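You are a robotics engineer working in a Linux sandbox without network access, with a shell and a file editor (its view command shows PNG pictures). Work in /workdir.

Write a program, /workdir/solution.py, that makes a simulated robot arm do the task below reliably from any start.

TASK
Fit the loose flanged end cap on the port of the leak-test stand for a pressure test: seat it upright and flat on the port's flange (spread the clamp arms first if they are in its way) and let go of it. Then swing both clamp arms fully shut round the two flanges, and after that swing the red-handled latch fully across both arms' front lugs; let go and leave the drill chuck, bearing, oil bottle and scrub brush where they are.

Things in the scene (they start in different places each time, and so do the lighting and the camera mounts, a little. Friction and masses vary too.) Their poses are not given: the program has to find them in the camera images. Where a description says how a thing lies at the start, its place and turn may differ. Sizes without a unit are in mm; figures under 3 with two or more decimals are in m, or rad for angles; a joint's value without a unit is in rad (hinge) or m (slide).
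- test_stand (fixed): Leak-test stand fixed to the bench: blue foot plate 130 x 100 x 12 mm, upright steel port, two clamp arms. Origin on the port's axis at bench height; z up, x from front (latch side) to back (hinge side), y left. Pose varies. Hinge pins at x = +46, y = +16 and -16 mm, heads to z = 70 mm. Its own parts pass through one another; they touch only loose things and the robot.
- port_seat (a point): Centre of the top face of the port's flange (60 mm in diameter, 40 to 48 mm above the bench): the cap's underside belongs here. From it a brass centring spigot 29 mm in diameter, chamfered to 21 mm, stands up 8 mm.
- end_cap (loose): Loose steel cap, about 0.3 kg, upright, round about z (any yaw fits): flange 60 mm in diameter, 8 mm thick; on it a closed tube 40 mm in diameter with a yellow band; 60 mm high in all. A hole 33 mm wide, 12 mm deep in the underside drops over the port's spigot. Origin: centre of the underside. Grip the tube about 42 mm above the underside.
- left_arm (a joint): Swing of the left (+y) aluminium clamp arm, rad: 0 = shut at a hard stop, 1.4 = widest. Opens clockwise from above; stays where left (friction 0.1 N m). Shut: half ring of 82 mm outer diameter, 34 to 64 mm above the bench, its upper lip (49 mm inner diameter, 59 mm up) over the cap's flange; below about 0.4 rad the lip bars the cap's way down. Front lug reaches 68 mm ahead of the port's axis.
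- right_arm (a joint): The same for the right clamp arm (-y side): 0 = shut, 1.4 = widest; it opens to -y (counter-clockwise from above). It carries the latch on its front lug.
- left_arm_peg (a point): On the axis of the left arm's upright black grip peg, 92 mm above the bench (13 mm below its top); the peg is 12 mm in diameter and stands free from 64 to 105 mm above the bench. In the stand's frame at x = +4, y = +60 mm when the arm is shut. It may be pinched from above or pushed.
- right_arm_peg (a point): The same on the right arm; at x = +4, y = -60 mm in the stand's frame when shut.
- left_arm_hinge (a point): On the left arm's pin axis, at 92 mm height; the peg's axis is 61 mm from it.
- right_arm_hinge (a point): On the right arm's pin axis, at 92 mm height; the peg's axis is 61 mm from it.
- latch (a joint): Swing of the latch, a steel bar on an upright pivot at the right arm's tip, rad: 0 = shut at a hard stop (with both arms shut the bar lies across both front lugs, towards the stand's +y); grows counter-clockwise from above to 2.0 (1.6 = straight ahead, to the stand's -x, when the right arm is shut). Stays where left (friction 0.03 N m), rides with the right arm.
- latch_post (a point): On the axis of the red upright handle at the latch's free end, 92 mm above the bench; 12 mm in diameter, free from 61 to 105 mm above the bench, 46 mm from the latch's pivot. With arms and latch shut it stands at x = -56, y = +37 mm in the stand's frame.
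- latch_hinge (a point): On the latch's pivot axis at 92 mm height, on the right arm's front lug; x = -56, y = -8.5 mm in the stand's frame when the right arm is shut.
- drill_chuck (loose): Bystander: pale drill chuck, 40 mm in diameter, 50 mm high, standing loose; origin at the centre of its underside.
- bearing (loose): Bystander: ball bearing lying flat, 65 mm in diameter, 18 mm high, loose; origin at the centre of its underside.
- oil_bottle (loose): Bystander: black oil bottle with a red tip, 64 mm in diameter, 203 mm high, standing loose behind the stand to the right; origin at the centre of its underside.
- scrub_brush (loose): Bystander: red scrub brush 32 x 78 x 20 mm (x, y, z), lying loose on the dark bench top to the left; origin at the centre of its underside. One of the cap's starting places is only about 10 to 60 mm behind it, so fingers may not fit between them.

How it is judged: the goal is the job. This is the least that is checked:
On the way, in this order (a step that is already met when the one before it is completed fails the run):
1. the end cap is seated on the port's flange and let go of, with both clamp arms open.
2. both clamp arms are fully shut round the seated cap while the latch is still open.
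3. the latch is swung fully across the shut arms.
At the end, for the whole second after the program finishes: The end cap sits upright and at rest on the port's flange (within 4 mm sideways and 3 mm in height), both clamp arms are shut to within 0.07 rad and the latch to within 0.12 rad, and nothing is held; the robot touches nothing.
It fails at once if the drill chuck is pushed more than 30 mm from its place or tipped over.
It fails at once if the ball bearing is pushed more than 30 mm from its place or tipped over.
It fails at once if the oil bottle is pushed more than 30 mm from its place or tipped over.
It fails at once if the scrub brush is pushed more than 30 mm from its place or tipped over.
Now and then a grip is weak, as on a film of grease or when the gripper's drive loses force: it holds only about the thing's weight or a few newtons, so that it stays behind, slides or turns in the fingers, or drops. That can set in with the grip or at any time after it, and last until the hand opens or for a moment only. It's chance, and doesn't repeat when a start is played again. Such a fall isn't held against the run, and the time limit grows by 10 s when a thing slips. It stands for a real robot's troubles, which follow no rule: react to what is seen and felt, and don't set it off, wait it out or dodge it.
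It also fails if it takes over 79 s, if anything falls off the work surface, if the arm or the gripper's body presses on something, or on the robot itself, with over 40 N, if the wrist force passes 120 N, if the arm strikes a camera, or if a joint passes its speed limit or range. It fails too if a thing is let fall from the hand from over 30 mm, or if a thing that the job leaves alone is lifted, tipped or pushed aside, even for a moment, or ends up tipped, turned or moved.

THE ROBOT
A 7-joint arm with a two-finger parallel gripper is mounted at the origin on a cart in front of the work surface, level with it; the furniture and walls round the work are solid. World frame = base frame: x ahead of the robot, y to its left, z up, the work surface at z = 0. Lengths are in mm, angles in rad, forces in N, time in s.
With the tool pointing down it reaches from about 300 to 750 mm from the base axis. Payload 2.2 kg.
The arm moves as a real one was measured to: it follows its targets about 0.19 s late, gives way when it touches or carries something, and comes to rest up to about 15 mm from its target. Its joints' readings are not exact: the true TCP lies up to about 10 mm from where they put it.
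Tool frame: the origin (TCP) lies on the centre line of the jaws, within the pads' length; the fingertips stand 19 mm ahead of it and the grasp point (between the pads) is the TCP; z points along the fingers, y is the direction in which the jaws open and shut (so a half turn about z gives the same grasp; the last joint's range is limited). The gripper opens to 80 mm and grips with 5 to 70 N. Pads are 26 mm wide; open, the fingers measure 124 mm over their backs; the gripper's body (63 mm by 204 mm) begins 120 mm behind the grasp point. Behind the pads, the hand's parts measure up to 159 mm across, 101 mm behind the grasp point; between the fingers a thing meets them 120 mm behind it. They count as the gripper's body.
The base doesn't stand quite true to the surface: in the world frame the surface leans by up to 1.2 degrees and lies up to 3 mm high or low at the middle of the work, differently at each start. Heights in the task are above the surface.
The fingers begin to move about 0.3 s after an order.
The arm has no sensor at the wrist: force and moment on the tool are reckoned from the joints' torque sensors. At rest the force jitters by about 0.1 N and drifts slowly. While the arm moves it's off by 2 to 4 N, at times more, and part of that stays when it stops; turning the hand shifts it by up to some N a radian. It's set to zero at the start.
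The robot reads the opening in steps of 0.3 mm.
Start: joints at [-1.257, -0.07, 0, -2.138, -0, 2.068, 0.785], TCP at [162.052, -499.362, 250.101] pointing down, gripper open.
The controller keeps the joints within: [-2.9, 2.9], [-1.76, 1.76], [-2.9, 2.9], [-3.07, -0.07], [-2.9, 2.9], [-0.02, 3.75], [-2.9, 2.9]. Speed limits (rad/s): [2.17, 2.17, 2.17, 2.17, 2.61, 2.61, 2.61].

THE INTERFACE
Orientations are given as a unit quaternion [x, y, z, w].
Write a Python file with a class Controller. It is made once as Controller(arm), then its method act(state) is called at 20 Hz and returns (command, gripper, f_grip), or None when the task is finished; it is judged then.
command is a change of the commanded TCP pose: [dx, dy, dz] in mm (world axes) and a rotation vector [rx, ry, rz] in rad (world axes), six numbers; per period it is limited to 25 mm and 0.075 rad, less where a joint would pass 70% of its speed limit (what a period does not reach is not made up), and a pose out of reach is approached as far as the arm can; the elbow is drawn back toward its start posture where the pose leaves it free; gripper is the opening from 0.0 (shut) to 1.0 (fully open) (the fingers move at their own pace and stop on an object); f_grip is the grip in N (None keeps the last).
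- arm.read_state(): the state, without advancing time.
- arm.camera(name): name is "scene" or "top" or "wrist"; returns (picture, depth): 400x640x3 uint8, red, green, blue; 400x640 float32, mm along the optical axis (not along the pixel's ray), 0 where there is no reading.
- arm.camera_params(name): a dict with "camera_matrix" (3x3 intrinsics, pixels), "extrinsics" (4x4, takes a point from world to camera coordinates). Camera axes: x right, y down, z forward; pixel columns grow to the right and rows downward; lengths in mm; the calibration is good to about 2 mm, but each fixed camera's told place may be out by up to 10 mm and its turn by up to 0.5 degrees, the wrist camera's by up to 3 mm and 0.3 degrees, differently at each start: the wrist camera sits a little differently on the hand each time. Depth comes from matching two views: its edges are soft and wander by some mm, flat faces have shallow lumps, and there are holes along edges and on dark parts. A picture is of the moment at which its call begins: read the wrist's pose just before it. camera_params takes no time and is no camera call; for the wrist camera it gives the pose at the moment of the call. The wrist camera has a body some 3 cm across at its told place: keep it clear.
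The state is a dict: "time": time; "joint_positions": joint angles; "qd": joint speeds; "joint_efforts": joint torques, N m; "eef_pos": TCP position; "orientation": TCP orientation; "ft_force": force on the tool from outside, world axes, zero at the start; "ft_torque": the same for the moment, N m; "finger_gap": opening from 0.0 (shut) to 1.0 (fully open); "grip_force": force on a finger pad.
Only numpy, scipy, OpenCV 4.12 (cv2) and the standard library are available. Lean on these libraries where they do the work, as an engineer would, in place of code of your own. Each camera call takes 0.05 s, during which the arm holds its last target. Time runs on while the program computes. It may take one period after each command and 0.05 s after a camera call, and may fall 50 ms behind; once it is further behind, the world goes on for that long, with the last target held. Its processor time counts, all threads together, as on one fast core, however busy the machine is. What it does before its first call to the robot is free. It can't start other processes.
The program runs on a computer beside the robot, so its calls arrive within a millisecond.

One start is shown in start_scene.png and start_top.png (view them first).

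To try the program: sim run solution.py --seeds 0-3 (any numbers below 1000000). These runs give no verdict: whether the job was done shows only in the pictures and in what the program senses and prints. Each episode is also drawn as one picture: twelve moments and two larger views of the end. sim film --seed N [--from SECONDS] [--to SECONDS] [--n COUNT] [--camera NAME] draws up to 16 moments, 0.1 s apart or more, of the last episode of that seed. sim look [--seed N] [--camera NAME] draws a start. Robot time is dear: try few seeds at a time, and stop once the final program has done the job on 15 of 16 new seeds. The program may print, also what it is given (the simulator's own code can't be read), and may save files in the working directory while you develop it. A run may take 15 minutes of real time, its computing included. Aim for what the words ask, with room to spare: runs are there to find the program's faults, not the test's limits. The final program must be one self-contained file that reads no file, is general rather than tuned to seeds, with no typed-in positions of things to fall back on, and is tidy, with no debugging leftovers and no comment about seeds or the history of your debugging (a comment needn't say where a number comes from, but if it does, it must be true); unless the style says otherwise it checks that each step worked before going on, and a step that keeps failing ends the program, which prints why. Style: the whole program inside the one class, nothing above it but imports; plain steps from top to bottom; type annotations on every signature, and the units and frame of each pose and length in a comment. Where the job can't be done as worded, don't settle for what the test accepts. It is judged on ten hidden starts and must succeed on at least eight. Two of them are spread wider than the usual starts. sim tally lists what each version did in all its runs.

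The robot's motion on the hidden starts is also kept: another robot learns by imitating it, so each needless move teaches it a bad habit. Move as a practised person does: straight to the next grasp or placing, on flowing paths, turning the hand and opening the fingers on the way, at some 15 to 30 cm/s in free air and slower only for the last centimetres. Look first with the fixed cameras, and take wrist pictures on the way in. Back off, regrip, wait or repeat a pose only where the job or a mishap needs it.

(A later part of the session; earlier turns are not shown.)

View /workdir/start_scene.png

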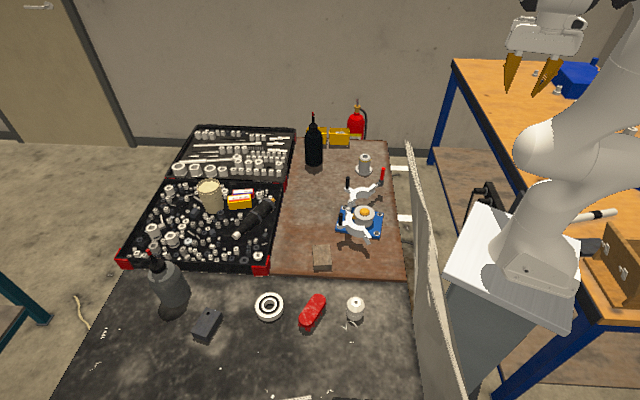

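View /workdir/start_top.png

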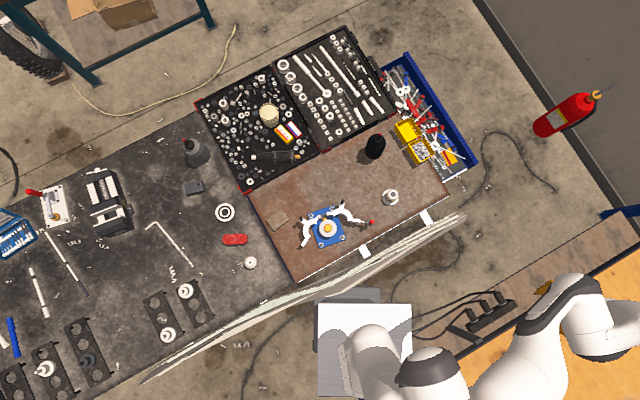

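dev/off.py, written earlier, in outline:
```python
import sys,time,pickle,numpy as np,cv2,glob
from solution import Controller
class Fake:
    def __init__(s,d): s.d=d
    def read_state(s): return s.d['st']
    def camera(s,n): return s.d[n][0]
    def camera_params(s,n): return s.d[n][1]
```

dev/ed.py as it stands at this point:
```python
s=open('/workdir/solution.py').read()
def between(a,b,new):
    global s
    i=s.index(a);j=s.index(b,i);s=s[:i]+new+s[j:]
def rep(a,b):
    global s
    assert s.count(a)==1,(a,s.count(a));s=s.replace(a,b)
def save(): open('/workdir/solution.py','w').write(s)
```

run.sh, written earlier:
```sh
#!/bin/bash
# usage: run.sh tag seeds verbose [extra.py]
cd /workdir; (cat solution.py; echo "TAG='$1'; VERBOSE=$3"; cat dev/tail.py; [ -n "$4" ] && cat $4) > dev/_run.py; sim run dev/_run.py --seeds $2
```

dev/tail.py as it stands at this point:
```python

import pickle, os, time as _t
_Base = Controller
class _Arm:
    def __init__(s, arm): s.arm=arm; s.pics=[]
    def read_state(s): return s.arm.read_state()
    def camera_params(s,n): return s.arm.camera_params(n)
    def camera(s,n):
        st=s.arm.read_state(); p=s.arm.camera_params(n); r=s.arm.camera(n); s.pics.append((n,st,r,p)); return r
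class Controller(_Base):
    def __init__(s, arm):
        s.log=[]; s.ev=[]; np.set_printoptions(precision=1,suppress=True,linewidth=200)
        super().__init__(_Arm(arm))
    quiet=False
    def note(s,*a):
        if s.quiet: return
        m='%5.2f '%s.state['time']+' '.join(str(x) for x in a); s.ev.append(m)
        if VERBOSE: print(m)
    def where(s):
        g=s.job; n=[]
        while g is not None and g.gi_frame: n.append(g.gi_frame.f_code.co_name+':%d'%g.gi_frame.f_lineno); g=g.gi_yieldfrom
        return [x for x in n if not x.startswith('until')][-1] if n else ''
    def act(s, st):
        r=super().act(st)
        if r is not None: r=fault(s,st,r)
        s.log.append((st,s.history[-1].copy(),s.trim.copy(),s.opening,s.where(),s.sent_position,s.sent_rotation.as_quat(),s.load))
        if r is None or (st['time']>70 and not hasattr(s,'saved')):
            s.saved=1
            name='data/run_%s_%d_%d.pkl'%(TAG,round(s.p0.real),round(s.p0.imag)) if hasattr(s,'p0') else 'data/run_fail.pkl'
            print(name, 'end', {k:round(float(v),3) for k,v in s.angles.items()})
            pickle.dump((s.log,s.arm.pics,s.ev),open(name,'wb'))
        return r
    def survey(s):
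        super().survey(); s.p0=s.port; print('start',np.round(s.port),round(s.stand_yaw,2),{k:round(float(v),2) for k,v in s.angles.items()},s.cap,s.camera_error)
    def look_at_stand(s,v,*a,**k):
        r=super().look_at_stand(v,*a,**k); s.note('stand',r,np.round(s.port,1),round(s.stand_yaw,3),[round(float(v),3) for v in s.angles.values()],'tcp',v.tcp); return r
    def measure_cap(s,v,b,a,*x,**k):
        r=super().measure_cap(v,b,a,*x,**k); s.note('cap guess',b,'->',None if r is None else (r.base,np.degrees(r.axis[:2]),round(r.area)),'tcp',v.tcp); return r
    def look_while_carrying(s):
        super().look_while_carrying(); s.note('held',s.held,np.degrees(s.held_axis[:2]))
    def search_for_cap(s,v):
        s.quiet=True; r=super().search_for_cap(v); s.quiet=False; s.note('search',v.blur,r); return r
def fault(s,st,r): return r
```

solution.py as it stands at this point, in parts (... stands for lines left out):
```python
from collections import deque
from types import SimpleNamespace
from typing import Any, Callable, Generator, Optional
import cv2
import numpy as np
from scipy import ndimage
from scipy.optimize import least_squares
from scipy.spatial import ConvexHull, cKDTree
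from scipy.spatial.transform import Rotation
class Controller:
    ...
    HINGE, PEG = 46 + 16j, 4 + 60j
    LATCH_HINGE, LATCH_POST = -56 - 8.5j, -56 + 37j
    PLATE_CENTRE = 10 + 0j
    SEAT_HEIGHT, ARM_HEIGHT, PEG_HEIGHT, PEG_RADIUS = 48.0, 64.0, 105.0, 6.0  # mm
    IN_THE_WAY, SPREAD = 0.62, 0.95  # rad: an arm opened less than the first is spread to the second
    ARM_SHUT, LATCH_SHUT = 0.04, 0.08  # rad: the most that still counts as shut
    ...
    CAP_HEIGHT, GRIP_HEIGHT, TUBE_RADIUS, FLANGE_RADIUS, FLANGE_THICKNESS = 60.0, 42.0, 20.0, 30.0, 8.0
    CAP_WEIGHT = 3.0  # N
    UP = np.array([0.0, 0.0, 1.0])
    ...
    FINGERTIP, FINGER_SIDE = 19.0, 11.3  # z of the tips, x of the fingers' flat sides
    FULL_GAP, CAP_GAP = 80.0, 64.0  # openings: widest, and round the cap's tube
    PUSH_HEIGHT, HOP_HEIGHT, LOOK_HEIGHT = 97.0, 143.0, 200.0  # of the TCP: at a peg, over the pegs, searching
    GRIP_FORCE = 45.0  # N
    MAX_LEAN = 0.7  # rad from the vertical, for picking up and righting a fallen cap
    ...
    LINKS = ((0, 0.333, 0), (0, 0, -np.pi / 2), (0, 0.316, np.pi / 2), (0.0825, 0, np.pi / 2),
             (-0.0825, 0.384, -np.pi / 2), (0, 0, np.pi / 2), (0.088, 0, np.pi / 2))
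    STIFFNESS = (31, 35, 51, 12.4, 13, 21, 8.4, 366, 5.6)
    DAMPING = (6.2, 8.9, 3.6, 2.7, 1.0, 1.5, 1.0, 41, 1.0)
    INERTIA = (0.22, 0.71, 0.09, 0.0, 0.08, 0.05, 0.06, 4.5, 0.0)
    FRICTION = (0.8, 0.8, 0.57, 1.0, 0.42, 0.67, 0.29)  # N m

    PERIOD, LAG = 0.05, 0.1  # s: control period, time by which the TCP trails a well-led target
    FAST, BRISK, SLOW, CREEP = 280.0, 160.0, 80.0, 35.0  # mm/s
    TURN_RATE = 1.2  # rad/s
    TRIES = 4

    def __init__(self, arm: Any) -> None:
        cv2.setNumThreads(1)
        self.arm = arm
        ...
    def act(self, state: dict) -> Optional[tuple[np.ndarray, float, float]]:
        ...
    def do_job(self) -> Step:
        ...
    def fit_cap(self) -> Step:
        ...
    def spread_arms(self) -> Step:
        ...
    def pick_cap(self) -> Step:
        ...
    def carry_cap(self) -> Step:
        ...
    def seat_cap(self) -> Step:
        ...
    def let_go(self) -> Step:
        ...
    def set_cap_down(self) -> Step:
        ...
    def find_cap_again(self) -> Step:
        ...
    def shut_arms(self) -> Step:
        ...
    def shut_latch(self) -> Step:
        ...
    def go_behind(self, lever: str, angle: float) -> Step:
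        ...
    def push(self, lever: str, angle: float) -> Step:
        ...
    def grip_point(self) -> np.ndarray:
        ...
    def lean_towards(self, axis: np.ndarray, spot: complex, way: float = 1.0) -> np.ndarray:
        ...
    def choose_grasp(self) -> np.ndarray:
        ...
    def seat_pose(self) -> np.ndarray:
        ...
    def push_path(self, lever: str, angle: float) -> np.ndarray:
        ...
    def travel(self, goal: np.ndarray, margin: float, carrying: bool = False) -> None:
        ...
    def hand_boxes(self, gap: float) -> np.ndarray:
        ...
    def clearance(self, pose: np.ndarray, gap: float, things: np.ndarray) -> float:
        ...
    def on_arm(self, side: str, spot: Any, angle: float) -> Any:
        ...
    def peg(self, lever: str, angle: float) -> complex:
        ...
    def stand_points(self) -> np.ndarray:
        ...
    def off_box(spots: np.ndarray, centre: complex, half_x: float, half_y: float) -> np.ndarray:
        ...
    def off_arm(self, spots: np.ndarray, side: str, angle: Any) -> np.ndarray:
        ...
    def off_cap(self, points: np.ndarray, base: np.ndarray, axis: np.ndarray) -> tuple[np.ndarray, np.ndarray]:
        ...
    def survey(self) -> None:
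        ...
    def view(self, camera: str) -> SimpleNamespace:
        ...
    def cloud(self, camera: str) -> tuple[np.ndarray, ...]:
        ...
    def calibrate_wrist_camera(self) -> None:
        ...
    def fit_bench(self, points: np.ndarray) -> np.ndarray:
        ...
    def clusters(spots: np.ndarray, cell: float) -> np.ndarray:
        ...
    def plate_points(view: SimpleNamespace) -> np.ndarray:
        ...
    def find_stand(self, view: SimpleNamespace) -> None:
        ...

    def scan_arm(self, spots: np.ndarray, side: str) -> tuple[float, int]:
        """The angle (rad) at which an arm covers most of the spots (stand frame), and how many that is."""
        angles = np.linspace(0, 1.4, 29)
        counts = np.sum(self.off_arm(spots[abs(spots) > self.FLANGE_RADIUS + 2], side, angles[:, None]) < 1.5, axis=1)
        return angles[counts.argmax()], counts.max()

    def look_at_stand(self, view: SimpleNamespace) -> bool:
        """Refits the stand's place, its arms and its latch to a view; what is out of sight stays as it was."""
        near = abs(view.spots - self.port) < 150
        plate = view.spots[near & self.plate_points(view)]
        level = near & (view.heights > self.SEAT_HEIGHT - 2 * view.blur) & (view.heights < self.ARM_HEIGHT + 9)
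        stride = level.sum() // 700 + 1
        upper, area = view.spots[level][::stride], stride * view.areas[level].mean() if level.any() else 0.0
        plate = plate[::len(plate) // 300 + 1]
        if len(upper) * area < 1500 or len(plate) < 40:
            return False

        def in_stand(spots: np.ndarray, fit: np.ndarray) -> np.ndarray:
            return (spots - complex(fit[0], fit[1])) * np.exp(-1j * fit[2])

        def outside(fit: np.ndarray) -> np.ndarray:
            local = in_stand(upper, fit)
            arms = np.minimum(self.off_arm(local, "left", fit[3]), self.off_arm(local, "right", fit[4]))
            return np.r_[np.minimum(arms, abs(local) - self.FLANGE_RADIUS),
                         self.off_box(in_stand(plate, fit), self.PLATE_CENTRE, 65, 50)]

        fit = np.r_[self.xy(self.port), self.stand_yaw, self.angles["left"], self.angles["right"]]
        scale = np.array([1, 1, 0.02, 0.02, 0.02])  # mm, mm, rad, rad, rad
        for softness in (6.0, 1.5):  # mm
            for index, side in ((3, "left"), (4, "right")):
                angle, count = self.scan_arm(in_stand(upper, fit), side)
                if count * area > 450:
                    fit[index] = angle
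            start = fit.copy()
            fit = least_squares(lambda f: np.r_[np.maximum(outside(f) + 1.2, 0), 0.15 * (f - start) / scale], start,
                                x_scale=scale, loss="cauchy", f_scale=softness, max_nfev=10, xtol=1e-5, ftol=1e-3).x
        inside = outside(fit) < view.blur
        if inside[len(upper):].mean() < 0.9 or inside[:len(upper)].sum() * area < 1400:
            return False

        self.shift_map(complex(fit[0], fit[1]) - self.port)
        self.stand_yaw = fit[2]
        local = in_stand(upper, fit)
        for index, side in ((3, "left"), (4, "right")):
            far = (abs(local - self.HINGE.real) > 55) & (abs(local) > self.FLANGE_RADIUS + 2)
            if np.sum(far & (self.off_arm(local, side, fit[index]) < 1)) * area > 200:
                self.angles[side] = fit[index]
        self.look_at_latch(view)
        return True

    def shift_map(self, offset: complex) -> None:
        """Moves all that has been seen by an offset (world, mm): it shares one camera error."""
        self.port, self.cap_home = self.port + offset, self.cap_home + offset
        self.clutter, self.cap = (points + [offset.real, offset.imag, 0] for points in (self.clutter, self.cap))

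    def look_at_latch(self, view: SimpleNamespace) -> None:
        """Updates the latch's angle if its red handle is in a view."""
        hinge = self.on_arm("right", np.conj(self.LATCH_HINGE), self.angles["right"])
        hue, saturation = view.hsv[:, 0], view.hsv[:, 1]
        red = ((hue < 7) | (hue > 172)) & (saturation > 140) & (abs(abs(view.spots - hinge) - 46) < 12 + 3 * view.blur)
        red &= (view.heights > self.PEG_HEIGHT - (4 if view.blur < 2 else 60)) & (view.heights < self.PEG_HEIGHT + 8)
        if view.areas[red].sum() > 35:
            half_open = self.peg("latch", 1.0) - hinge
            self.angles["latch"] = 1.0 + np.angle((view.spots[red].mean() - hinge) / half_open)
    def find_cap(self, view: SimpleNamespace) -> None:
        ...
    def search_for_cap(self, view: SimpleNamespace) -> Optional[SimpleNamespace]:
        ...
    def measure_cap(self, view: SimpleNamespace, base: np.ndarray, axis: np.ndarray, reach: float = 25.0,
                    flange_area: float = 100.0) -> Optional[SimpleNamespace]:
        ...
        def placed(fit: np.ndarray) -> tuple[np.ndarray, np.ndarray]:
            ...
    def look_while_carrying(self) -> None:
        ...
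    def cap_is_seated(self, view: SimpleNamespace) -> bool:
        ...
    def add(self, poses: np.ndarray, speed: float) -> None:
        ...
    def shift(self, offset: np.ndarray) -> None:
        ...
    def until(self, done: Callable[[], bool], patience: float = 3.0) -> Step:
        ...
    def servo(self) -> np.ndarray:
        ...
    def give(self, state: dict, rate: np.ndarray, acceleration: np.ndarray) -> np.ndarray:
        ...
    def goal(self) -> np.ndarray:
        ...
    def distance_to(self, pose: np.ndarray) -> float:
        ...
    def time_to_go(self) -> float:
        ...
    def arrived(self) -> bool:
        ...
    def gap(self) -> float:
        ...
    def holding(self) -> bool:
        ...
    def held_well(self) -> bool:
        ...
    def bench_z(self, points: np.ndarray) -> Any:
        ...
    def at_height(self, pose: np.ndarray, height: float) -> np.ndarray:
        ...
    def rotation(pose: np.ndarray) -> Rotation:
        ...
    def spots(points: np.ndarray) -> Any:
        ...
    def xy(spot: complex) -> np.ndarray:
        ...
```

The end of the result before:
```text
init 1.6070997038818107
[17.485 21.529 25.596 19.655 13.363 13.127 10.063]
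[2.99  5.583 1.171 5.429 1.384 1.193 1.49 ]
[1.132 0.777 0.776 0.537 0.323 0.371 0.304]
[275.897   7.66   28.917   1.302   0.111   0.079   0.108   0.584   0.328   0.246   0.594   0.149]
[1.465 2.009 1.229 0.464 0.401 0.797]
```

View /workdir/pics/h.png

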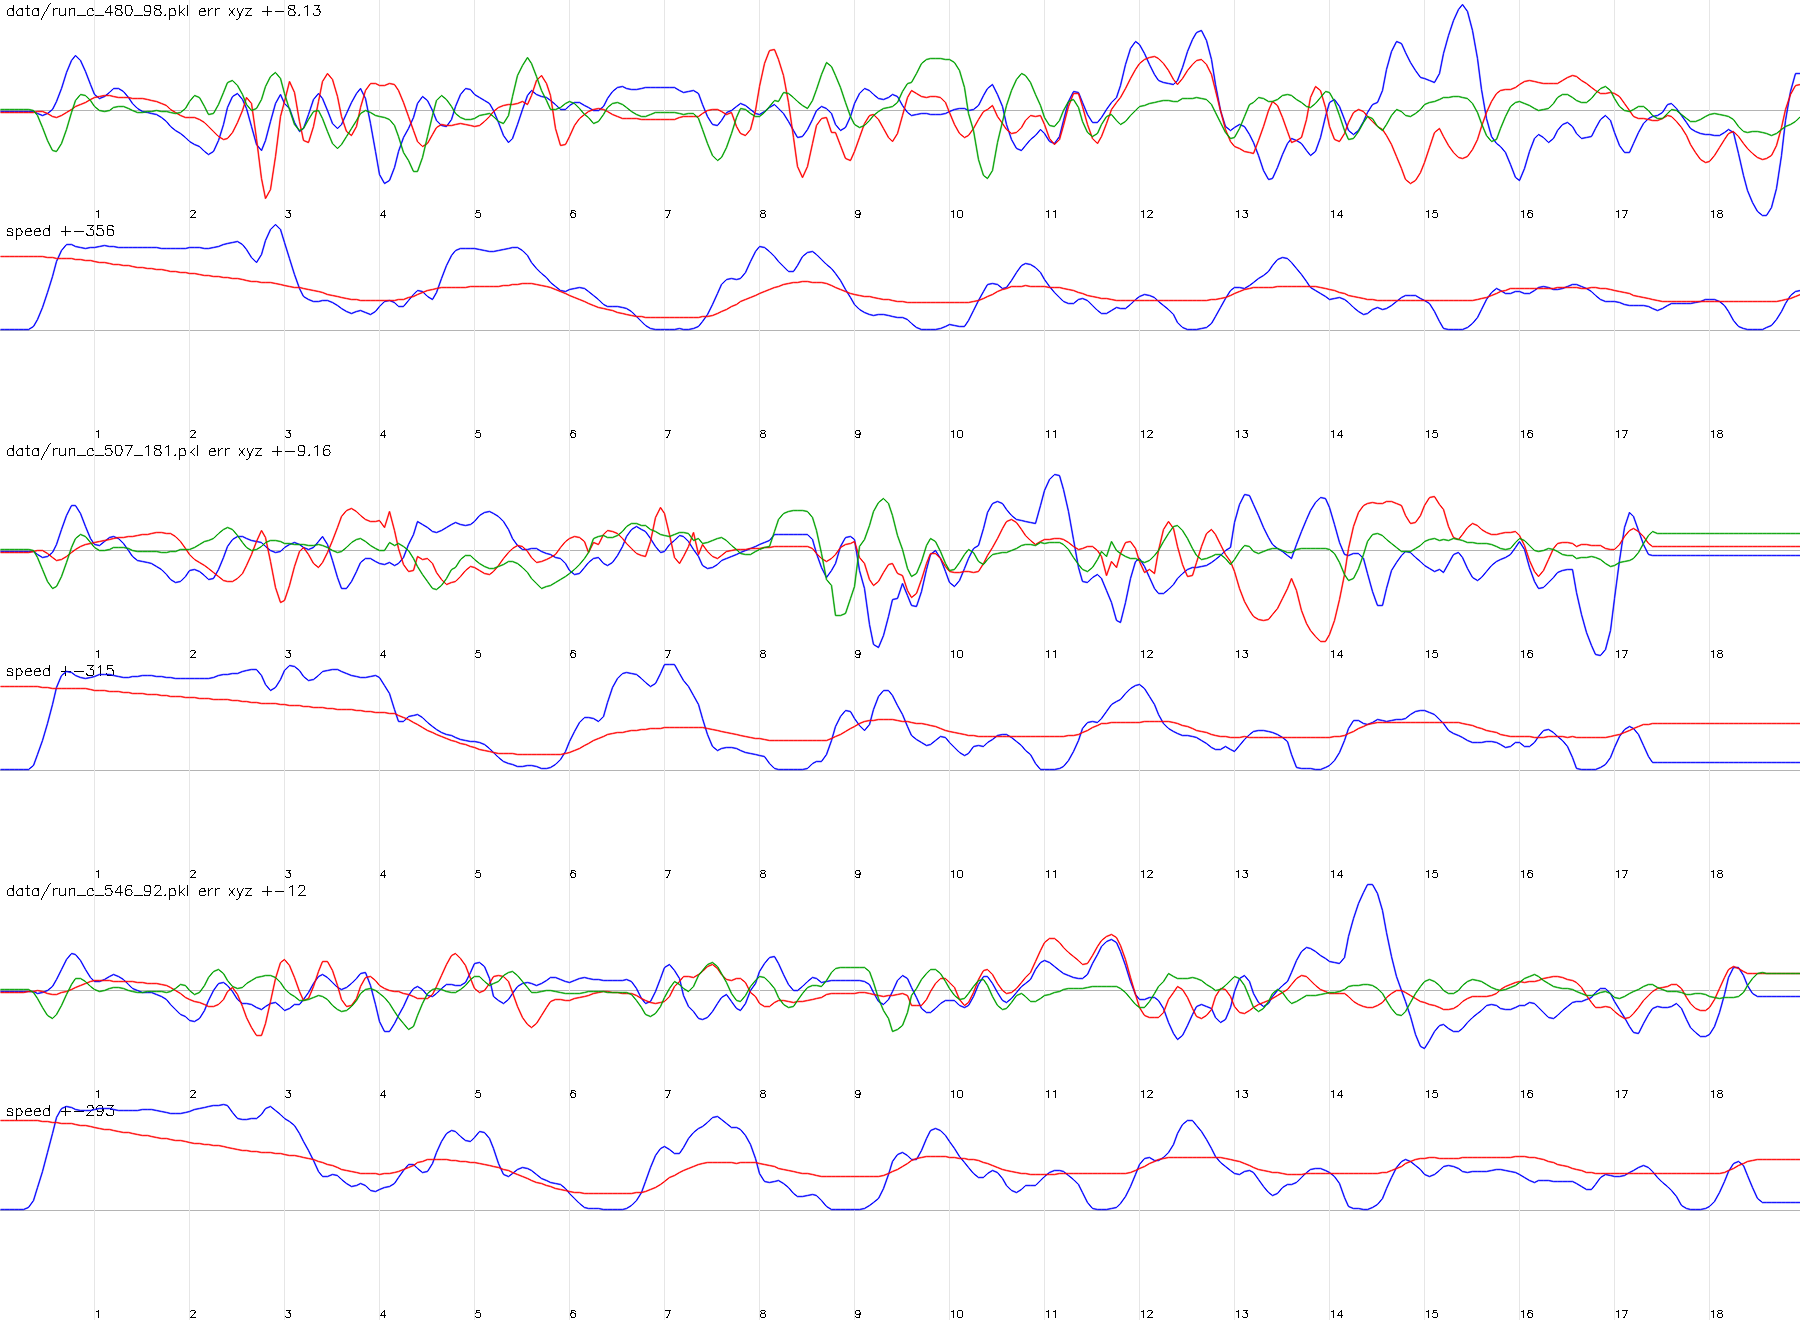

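```bash
cd /workdir; export OPENBLAS_NUM_THREADS=1; cat > dev/rp.py <<'E'
from off import *
import re
allv=[];shut=[];tm=[]
for fn in sorted(glob.glob('data/run_[abc]_*')):
    log,pics,ev=pickle.load(open(fn,'rb'))
    f=Fake({'st':pics[0][1],'wrist':(pics[0][2],pics[0][3]),'top':(pics[1][2],pics[1][3])});c=Controller(f);c.survey();rows=[]
    evs=[e for e in ev if ' stand ' in e][1:]
    for n,st,im,p in pics[2:]:
        e=[e for e in evs if abs(float(e.split()[0])-st['time'])<.02]
        if not e: continue
        a=eval(re.search(r'\[.*?\]',e[0]).group(0))
        for k,v in zip(('left','right'),a):
            if abs(v)<.05: c.angles[k]=0.
        f.d={'st':st,'wrist':(im,p)};v=c.view('wrist');t=time.process_time();ok=c.look_at_stand(v);tm.append(time.process_time()-t)
        if ok: rows.append([st['time'],c.port.real,c.port.imag,c.stand_yaw,*c.angles.values()])
    rows=np.array(rows);np.set_printoptions(precision=3)
    if len(sys.argv)>1: print(fn);print(rows)
    print(fn,'yaw sd %.4f range %.3f'%(rows[:,3].std(),np.ptp(rows[:,3])),rows[-3:,4:6].ravel(),rows[-1,6].round(3))
print(np.mean(tm),np.max(tm))
E
python3 dev/rp.py; cat > dev/e2.py <<'E'
from ed import *
between("    def look_at_stand(","    def shift_map(",'''    def look_at_stand(self, view: SimpleNamespace) -> bool:
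        """Refits the stand's place, its arms and its latch to a view; what is out of sight stays as it was."""
        near = abs(view.spots - self.port) < 150
        plate = near & self.plate_points(view)
        upper = near & (view.heights > self.SEAT_HEIGHT - 2 * view.blur) & (view.heights < self.ARM_HEIGHT + 9)
        if view.areas[upper].sum() < 1500 or view.areas[plate].sum() < 600:
            return False
        lean = self.spots(self.bench) * (view.heights - self.SEAT_HEIGHT)  # the stand leans with the bench
        spots, areas, on_plate = (values[plate | upper] for values in (view.spots + lean, view.areas, plate))

        def in_stand(fit: np.ndarray, chosen: np.ndarray) -> np.ndarray:
            return (spots[chosen] - complex(fit[0], fit[1])) * np.exp(-1j * fit[2])

        def outside(fit: np.ndarray, chosen: np.ndarray) -> np.ndarray:
            local = in_stand(fit, chosen)
            arms = np.minimum(self.off_arm(local, "left", fit[3]), self.off_arm(local, "right", fit[4]))
            return np.where(on_plate[chosen], self.off_box(local, self.PLATE_CENTRE, 65, 50),
                            np.minimum(arms, abs(local) - self.FLANGE_RADIUS))

        def refined(start: np.ndarray, chosen: np.ndarray, softness: float, inset: float) -> np.ndarray:
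            scale = np.array([1, 1, 0.01, 0.02, 0.02])  # mm, mm, rad, rad, rad
            step = least_squares(lambda s: np.r_[np.maximum(outside(start + s * scale, chosen) + inset, 0), 0.2 * s],
                                 np.zeros(5), loss="cauchy", f_scale=softness, max_nfev=10, ftol=1e-4).x
            return start + step * scale

        # Draw the outline round a sample of the points, then fit it closely to the points along its edges.
        fit = np.r_[self.xy(self.port), self.stand_yaw, self.angles["left"], self.angles["right"]]
        every = np.arange(len(spots))
        stride = len(every) // 900 + 1
        sample = every[::stride]
        fit = refined(fit, sample, softness=6.0, inset=1.2)
        for index, side in ((3, "left"), (4, "right")):
            angle, count = self.scan_arm(in_stand(fit, sample[~on_plate[sample]]), side)
            if count * stride * areas[~on_plate].mean() > 450 and abs(angle - fit[index]) > 0.08:
                fit[index] = angle
        fit = refined(fit, sample, softness=2.0, inset=1.2)
        edges = every[abs(outside(fit, every)) < 2 + view.blur]
        fit = refined(fit, edges[::len(edges) // 1500 + 1], softness=view.blur, inset=INSET)
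        inside = outside(fit, every) < view.blur
        if inside[on_plate].mean() < 0.9 or areas[inside & ~on_plate].sum() < 1400:
            return False

        self.shift_map(complex(fit[0], fit[1]) - self.port)
        self.stand_yaw = fit[2]
        local = in_stand(fit, every)
        far = ~on_plate & (abs(local - self.HINGE.real) > 55) & (abs(local) > self.FLANGE_RADIUS + 2)
        for index, side in ((3, "left"), (4, "right")):
            if areas[far & (self.off_arm(local, side, fit[index]) < 1)].sum() > 200:
                self.angles[side] = fit[index]
        self.look_at_latch(view)
        return True

'''.replace('INSET','0.7'))
rep("280.0, 160.0, 80.0, 35.0","260.0, 160.0, 80.0, 35.0")
save()
E
python3 dev/e2.py; python3 dev/rp.py; for i in 0.2 1.2; do sed -i -E "s/softness=view.blur, inset=[0-9.]+/softness=view.blur, inset=$i/" solution.py; python3 dev/rp.py; done
```

```text
data/run_a_548_36.pkl yaw sd 0.0076 range 0.026 [ 0.     1.088  0.019 -0.003  0.027 -0.012] -0.009
data/run_b_502_41.pkl yaw sd 0.0101 range 0.037 [ 0.017 -0.01   0.019 -0.005  0.012 -0.005] -0.0
data/run_c_480_98.pkl yaw sd 0.0082 range 0.032 [-0.    -0.014  0.009  0.     0.021 -0.011] 0.019
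data/run_c_507_181.pkl yaw sd 0.0108 range 0.039 [-0.001  0.001 -0.009  0.019  0.002  0.003] 0.001
data/run_c_546_92.pkl yaw sd 0.0154 range 0.059 [-0.011  0.011  0.021 -0.006  0.029 -0.024] -0.007
0.012173521632352951 0.019182708000000215
data/run_a_548_36.pkl yaw sd 0.0043 range 0.011 [ 0.     1.07  -0.003  0.015  0.02  -0.021] -0.002
data/run_b_502_41.pkl yaw sd 0.0092 range 0.035 [ 0.004 -0.008  0.012 -0.007  0.014 -0.017] 0.017
data/run_c_480_98.pkl yaw sd 0.0096 range 0.036 [-0.013 -0.003 -0.005  0.008  0.009 -0.014] 0.04
data/run_c_507_181.pkl yaw sd 0.0101 range 0.035 [-0.006 -0.009 -0.011  0.013  0.002 -0.002] 0.017
data/run_c_546_92.pkl yaw sd 0.0125 range 0.053 [-0.035  0.974 -0.002  0.002  0.014 -0.021] -0.0
0.018877580999999994 0.028238651000000115
data/run_a_548_36.pkl yaw sd 0.0056 range 0.017 [ 0.     1.085  0.006  0.016  0.027 -0.026] 0.003
data/run_b_502_41.pkl yaw sd 0.0113 range 0.046 [ 0.     0.005  0.023 -0.011  0.02  -0.021] 0.017
data/run_c_480_98.pkl yaw sd 0.0096 range 0.037 [-0.004 -0.003 -0.008  0.019  0.021 -0.025] 0.04
data/run_c_507_181.pkl yaw sd 0.0138 range 0.049 [-0.004 -0.005 -0.023  0.024  0.004 -0.004] 0.018
data/run_c_546_92.pkl yaw sd 0.0162 range 0.066 [-0.014  0.991 -0.003  0.01   0.026 -0.033] 0.006
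0.020870024897058834 0.03014829100000016
data/run_a_548_36.pkl yaw sd 0.0034 range 0.012 [ 0.     1.069 -0.001  0.004  0.014 -0.013] -0.01
data/run_b_502_41.pkl yaw sd 0.0080 range 0.035 [-0.    -0.     0.002 -0.006  0.01  -0.012] 0.009
data/run_c_480_98.pkl yaw sd 0.0071 range 0.025 [-0.006 -0.004 -0.003  0.001  0.003 -0.008] 0.036
data/run_c_507_181.pkl yaw sd 0.0079 range 0.025 [-0.003 -0.004 -0.007  0.005  0.002  0.002] 0.009
data/run_c_546_92.pkl yaw sd 0.0095 range 0.039 [-0.021  0.956 -0.003 -0.     0.001 -0.008] -0.008
0.0194701758088235 0.028708430999999868
```

```bash
cd /workdir; export OPENBLAS_NUM_THREADS=1; for i in 2.2 1.7; do sed -i -E "s/softness=view.blur, inset=[0-9.]+/softness=view.blur, inset=$i/" solution.py; python3 dev/rp.py; done; python3 dev/rp.py v | tail -17; python3 dev/off.py 2>&1| head -8 | cut -c1-150
```

```text
data/run_a_548_36.pkl yaw sd 0.0051 range 0.018 [ 0.     1.059  0.001 -0.003 -0.    -0.001] -0.016
data/run_b_502_41.pkl yaw sd 0.0112 range 0.049 [ 0.006 -0.006 -0.006 -0.    -0.001 -0.004] -0.001
data/run_c_480_98.pkl yaw sd 0.0179 range 0.076 [-0.004  0.003 -0.001 -0.003 -0.002 -0.001] 0.025
data/run_c_507_181.pkl yaw sd 0.0066 range 0.021 [ 0.007 -0.005  0.004 -0.008 -0.004  0.004] 0.002
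data/run_c_546_92.pkl yaw sd 0.0137 range 0.059 [-0.02   0.943 -0.001  0.    -0.003 -0.002] -0.019
0.0196502948529412 0.030158952000000072
data/run_a_548_36.pkl yaw sd 0.0044 range 0.015 [ 0.     1.065  0.001 -0.002  0.007 -0.006] -0.015
data/run_b_502_41.pkl yaw sd 0.0081 range 0.037 [ 0.002 -0.001 -0.001 -0.004  0.003 -0.006] 0.003
data/run_c_480_98.pkl yaw sd 0.0083 range 0.032 [-0.007  0.003 -0.002 -0.002  0.001 -0.005] 0.03
data/run_c_507_181.pkl yaw sd 0.0066 range 0.018 [ 0.003 -0.004 -0.001 -0.003  0.     0.002] 0.005
data/run_c_546_92.pkl yaw sd 0.0105 range 0.045 [-0.022  0.949 -0.003  0.    -0.    -0.005] -0.014
0.019356633073529413 0.02959497100000008
data/run_c_546_92.pkl
[[  2.533 560.372  70.381   0.292   0.541   0.905   1.642]
 [  2.983 560.188  73.659   0.292   0.543   0.918   1.618]
 [  4.183 559.961  76.902   0.3     0.85    0.916   1.618]
 [  6.983 555.913  77.873   0.263   0.82    0.916   1.618]
 [  7.233 557.492  76.363   0.291   0.845   0.916   1.618]
 [  7.533 559.032  75.615   0.294   0.845   0.92    1.618]
 [  7.783 560.402  75.118   0.291   0.841   0.92    1.601]
 [  9.283 561.483  74.676   0.308   0.863   0.896   1.621]
 [  9.483 561.543  74.866   0.297   0.847   0.905   1.626]
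 [  9.933 561.112  75.621   0.294   0.84    0.91    1.626]
 [ 12.183 560.658  75.565   0.3     0.      0.906   1.626]
 [ 12.633 561.663  76.05    0.276  -0.022   0.949   1.626]
 [ 15.483 561.445  72.665   0.289  -0.003   0.      1.626]
 [ 18.533 560.003  73.471   0.288  -0.     -0.005  -0.014]]
data/run_c_546_92.pkl yaw sd 0.0105 range 0.045 [-0.022  0.949 -0.003  0.    -0.    -0.005] -0.014
0.019797467014705895 0.029114340000000016
0 0.21s (547.9+35.7j) -0.334 {'left': 0.979, 'right': 1.085, 'latch': 1.419} [471.  360.    7.1] misfit 10.6 next 22.4 [-1.07  1.77  0.  ] 5302 0.16
1 0.20s (546.7+91.8j) 0.319 {'left': 0.561, 'right': 0.904, 'latch': 1.662} [411.   213.    -3.17] misfit 9.9 next 25.6 [-0.72 -1.29  0.  ] 5327 0.4
2 0.19s (507.2+180.7j) -0.283 {'left': 0.777, 'right': 1.014, 'latch': 1.238} [492.   474.    15.02] misfit 13.8 next 24.5 [-1.92  1.14  0.  ] 5320 0.
3 0.19s (480.1+97.5j) 0.072 {'left': 0.383, 'right': 0.906, 'latch': 1.371} [ 525.   -132.      2.33] misfit 11.4 next 28.2 [0.7  0.94 0.  ] 5460 -0.6
4 0.19s (538.5+70.3j) -0.3 {'left': 0.813, 'right': 0.91, 'latch': 1.633} [342.   411.    -4.72] misfit 9.5 next 25.5 [0.82 0.79 0.  ] 5405 1.29
5 0.17s (502.4+39.9j) -0.154 {'left': 0.349, 'right': 0.895, 'latch': 1.476} [366.   456.    -0.63] misfit 11.5 next 23.0 [2.53 1.41 0.  ] 5456 -0.83
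6 0.18s (522.6+93.4j) -0.065 {'left': 1.126, 'right': 0.952, 'latch': 1.601} [420.   450.     5.59] misfit 10.1 next 23.2 [0.42 1.83 0.  ] 5361 0.38
7 0.19s (525.8+69.7j) -0.186 {'left': 0.557, 'right': 1.046, 'latch': 1.13} [516.   -96.    -0.88] misfit 11.4 next 24.9 [ 0.12 -0.14  0.  ] 5296 -0.1
```

```bash
cd /workdir; export OPENBLAS_NUM_THREADS=1; sed -i 's/view.areas\[plate\].sum() < 600/view.areas[plate].sum() < 300/' solution.py; python3 dev/rp.py v | tail -5
python3 - <<'E'
t=open('dev/tail.py').read()
t=t.replace("pickle.dump((s.log,s.arm.pics,s.ev),open(name,'wb'))","""s.arm.camera('top'); s.arm.camera('scene')
            pickle.dump((s.log,s.arm.pics,s.ev),open(name,'wb')); pickle.dump((s.clutter,s.bench),open(name.replace('run_','map_'),'wb'))""")
open('dev/tail.py','w').write(t)
E
cat > dev/audit.py <<'E'
from off import *
from scipy.spatial.transform import Rotation as R
tiles=[]
for fn in sorted(glob.glob('data/run_%s_*'%sys.argv[1])):
    log,pics,ev=pickle.load(open(fn,'rb'));c=object.__new__(Controller);c.clutter,c.bench=pickle.load(open(fn.replace('run_','map_'),'rb'))
    cl=[]
    for l in log:
        st=l[0];M=R.from_quat(st['orientation']).as_matrix();p=np.r_[st['eef_pos'],np.arctan2(M[1,0],M[0,0]),0,0]
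        cl.append(c.clearance(p,st['finger_gap']*80,c.clutter))
    k=int(np.argmin(cl));X=np.array([l[0]['eef_pos'] for l in log]);t=np.array([l[0]['time'] for l in log]);v=np.linalg.norm(np.diff(X,axis=0),axis=1)/np.diff(t)
    g=[l[0]['grip_force'] for l in log if l[7]>0]
    print(fn,'T %.1f'%t[-1],'min clear %.0f at %.1f %s'%(cl[k],t[k],log[k][4]),X[k].round(),'vmax %.0f path %.0f'%(v.max(),(v*np.diff(t)).sum()),'grip min %.0f'%min(g[2:-2]),'stand fails',sum('stand False' in e for e in ev))
    W=[p for p in pics if p[0]=='wrist'][-1][2][0];a=pics[1][2][0];b=pics[-2][2][0]
    I=np.hstack([cv2.resize(a[110:310,190:450],(390,300)),cv2.resize(cv2.absdiff(a,b)[110:310,190:450],(390,300)),W[:300,150:450]])[...,::-1].copy();cv2.putText(I,fn[9:-4],(5,20),0,.7,(0,255,0),2);tiles.append(I)
if len(tiles)%2: tiles.append(tiles[0]*0)
for k in range(0,len(tiles),8): cv2.imwrite('pics/audit%d.png'%(k//8),np.vstack([np.hstack(tiles[i:i+2]) for i in range(k,min(k+8,len(tiles)),2)]))
E
dev/run.sh d 10-17 0; python3 dev/audit.py d
```

View /workdir/pics/audit0.png

```text
 [ 15.483 561.445  72.665   0.289  -0.003   0.      1.626]
 [ 15.933 560.464  71.016   0.292   0.001  -0.005   1.581]
 [ 18.533 560.003  73.471   0.288  -0.     -0.005  -0.014]]
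data/run_c_546_92.pkl yaw sd 0.0101 range 0.045 [-0.003  0.     0.001 -0.005 -0.    -0.005] -0.014
0.019568778735294102 0.027744841000000076
seed 10: ran (19.87 s, 0.17 s of it while the program computed)
  peaks (forces smoothed over 0.04 s; joint_speed as a share of its limit): {'wrist_N': 11.27, 'joint_speed': 0.53}
  printed:
    start (575+52j) -0.26 {'left': 0.72, 'right': 0.84, 'latch': 1.67} [432.  432.    2.2] [-1. -1.  0.]
    Done: cap seated, arms and latch shut.
    data/run_d_575_52.pkl end {'left': 0.004, 'right': -0.007, 'latch': -0.02}
seed 11: ran (20.91 s, 0.16 s of it while the program computed)
  peaks (forces smoothed over 0.04 s; joint_speed as a share of its limit): {'wrist_N': 8.62, 'joint_speed': 0.42}
  printed:
    start (542+63j) -0.33 {'left': 0.42, 'right': 1.1, 'latch': 1.13} [ 513.  -207.    -0.8] [-1.8  1.7  0. ]
    Done: cap seated, arms and latch shut.
    data/run_d_542_63.pkl end {'left': 0.004, 'right': -0.004, 'latch': 0.023}
seed 12: ran (21.72 s, 0.17 s of it while the program computed)
  peaks (forces smoothed over 0.04 s; joint_speed as a share of its limit): {'wrist_N': 9.8, 'joint_speed': 0.47}
  printed:
    start (514+132j) -0.23 {'left': 0.58, 'right': 0.86, 'latch': 1.57} [315.  381.   -2.9] [1.4 0.4 0. ]
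    Done: cap seated, arms and latch shut.
    data/run_d_514_132.pkl end {'left': 0.001, 'right': -0.006, 'latch': 0.02}
seed 13: ran (21.58 s, 0.18 s of it while the program computed)
  peaks (forces smoothed over 0.04 s; joint_speed as a share of its limit): {'wrist_N': 8.07, 'joint_speed': 0.49}
  printed:
    start (571+26j) -0.17 {'left': 0.39, 'right': 1.1, 'latch': 1.44} [420.  360.    8.3] [0.5 2.5 0. ]
    Done: cap seated, arms and latch shut.
    data/run_d_571_26.pkl end {'left': 0.003, 'right': -0.003, 'latch': -0.0}
seed 14: ran (20.86 s, 0.16 s of it while the program computed)
  peaks (forces smoothed over 0.04 s; joint_speed as a share of its limit): {'wrist_N': 8.04, 'joint_speed': 0.54}
  printed:
    start (531-9j) 0.27 {'left': 0.85, 'right': 0.97, 'latch': 1.52} [429.  495.   -1.7] [-0.7  1.6  0. ]
    Done: cap seated, arms and latch shut.
    data/run_d_531_-9.pkl end {'left': 0.001, 'right': -0.006, 'latch': 0.009}
seed 15: ran (19.71 s, 0.16 s of it while the program computed)
  peaks (forces smoothed over 0.04 s; joint_speed as a share of its limit): {'wrist_N': 8.89, 'joint_speed': 0.48}
  printed:
    start (529+78j) -0.31 {'left': 0.77, 'right': 0.83, 'latch': 1.6} [423.  441.    8.3] [ 1.  -1.8  0. ]
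    Done: cap seated, arms and latch shut.
    data/run_d_529_78.pkl end {'left': 0.002, 'right': -0.006, 'latch': 0.011}
seed 16: ran (19.72 s, 0.12 s of it while the program computed)
  peaks (forces smoothed over 0.04 s; joint_speed as a share of its limit): {'wrist_N': 8.67, 'joint_speed': 0.5}
  printed:
    start (497-19j) -0.11 {'left': 0.79, 'right': 0.82, 'latch': 0.0} [474.  312.    1.6] [-1.1  0.2  0. ]
    Done: cap seated, arms and latch shut.
    data/run_d_497_-19.pkl end {'left': 0.003, 'right': -0.008, 'latch': -0.002}
seed 17: ran (20.62 s, 0.17 s of it while the program computed)
  peaks (forces smoothed over 0.04 s; joint_speed as a share of its limit): {'wrist_N': 9.05, 'joint_speed': 0.48}
  printed:
    start (536+116j) -0.1 {'left': 0.48, 'right': 0.9, 'latch': 1.41} [540.  -57.   -6.7] [2.3 0.3 0. ]
    Done: cap seated, arms and latch shut.
    data/run_d_536_116.pkl end {'left': 0.001, 'right': -0.001, 'latch': 0.007}
seed 10 drawn, picture: /workdir/pics/film_22_10.png
seed 11 drawn, picture: /workdir/pics/film_22_11.png
seed 12 drawn, picture: /workdir/pics/film_22_12.png
seed 13 drawn, picture: /workdir/pics/film_22_13.png
seed 14 drawn, picture: /workdir/pics/film_22_14.png
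seed 15 drawn, picture: /workdir/pics/film_22_15.png
seed 16 drawn, picture: /workdir/pics/film_22_16.png
seed 17 drawn, picture: /workdir/pics/film_22_17.png
8 run
data/run_d_497_-19.pkl T 18.3 min clear -2 at 0.5 pick_cap:147 [ 163. -498.  256.] vmax 289 path 2345 grip min 45 stand fails 1
data/run_d_514_132.pkl T 20.3 min clear 2 at 0.6 go_behind:296 [ 166. -490.  247.] vmax 286 path 2629 grip min 28 stand fails 2
data/run_d_529_78.pkl T 18.3 min clear 13 at 5.7 pick_cap:161 [435. 437.  48.] vmax 299 path 2456 grip min 45 stand fails 1
data/run_d_531_-9.pkl T 19.4 min clear -1 at 0.6 pick_cap:147 [ 163. -498.  254.] vmax 291 path 2704 grip min 45 stand fails 1
data/run_d_536_116.pkl T 19.2 min clear 14 at 7.6 carry_cap:175 [554. -66.  46.] vmax 290 path 2434 grip min 45 stand fails 2
data/run_d_542_63.pkl T 19.5 min clear -2 at 0.6 go_behind:296 [ 164. -496.  255.] vmax 321 path 2603 grip min 45 stand fails 1
data/run_d_571_26.pkl T 20.1 min clear 11 at 14.9 push:310 [645. -79. 115.] vmax 309 path 2654 grip min 45 stand fails 1
data/run_d_575_52.pkl T 18.4 min clear 14 at 5.5 pick_cap:161 [439. 428.  48.] vmax 309 path 2493 grip min 45 stand fails 2
```

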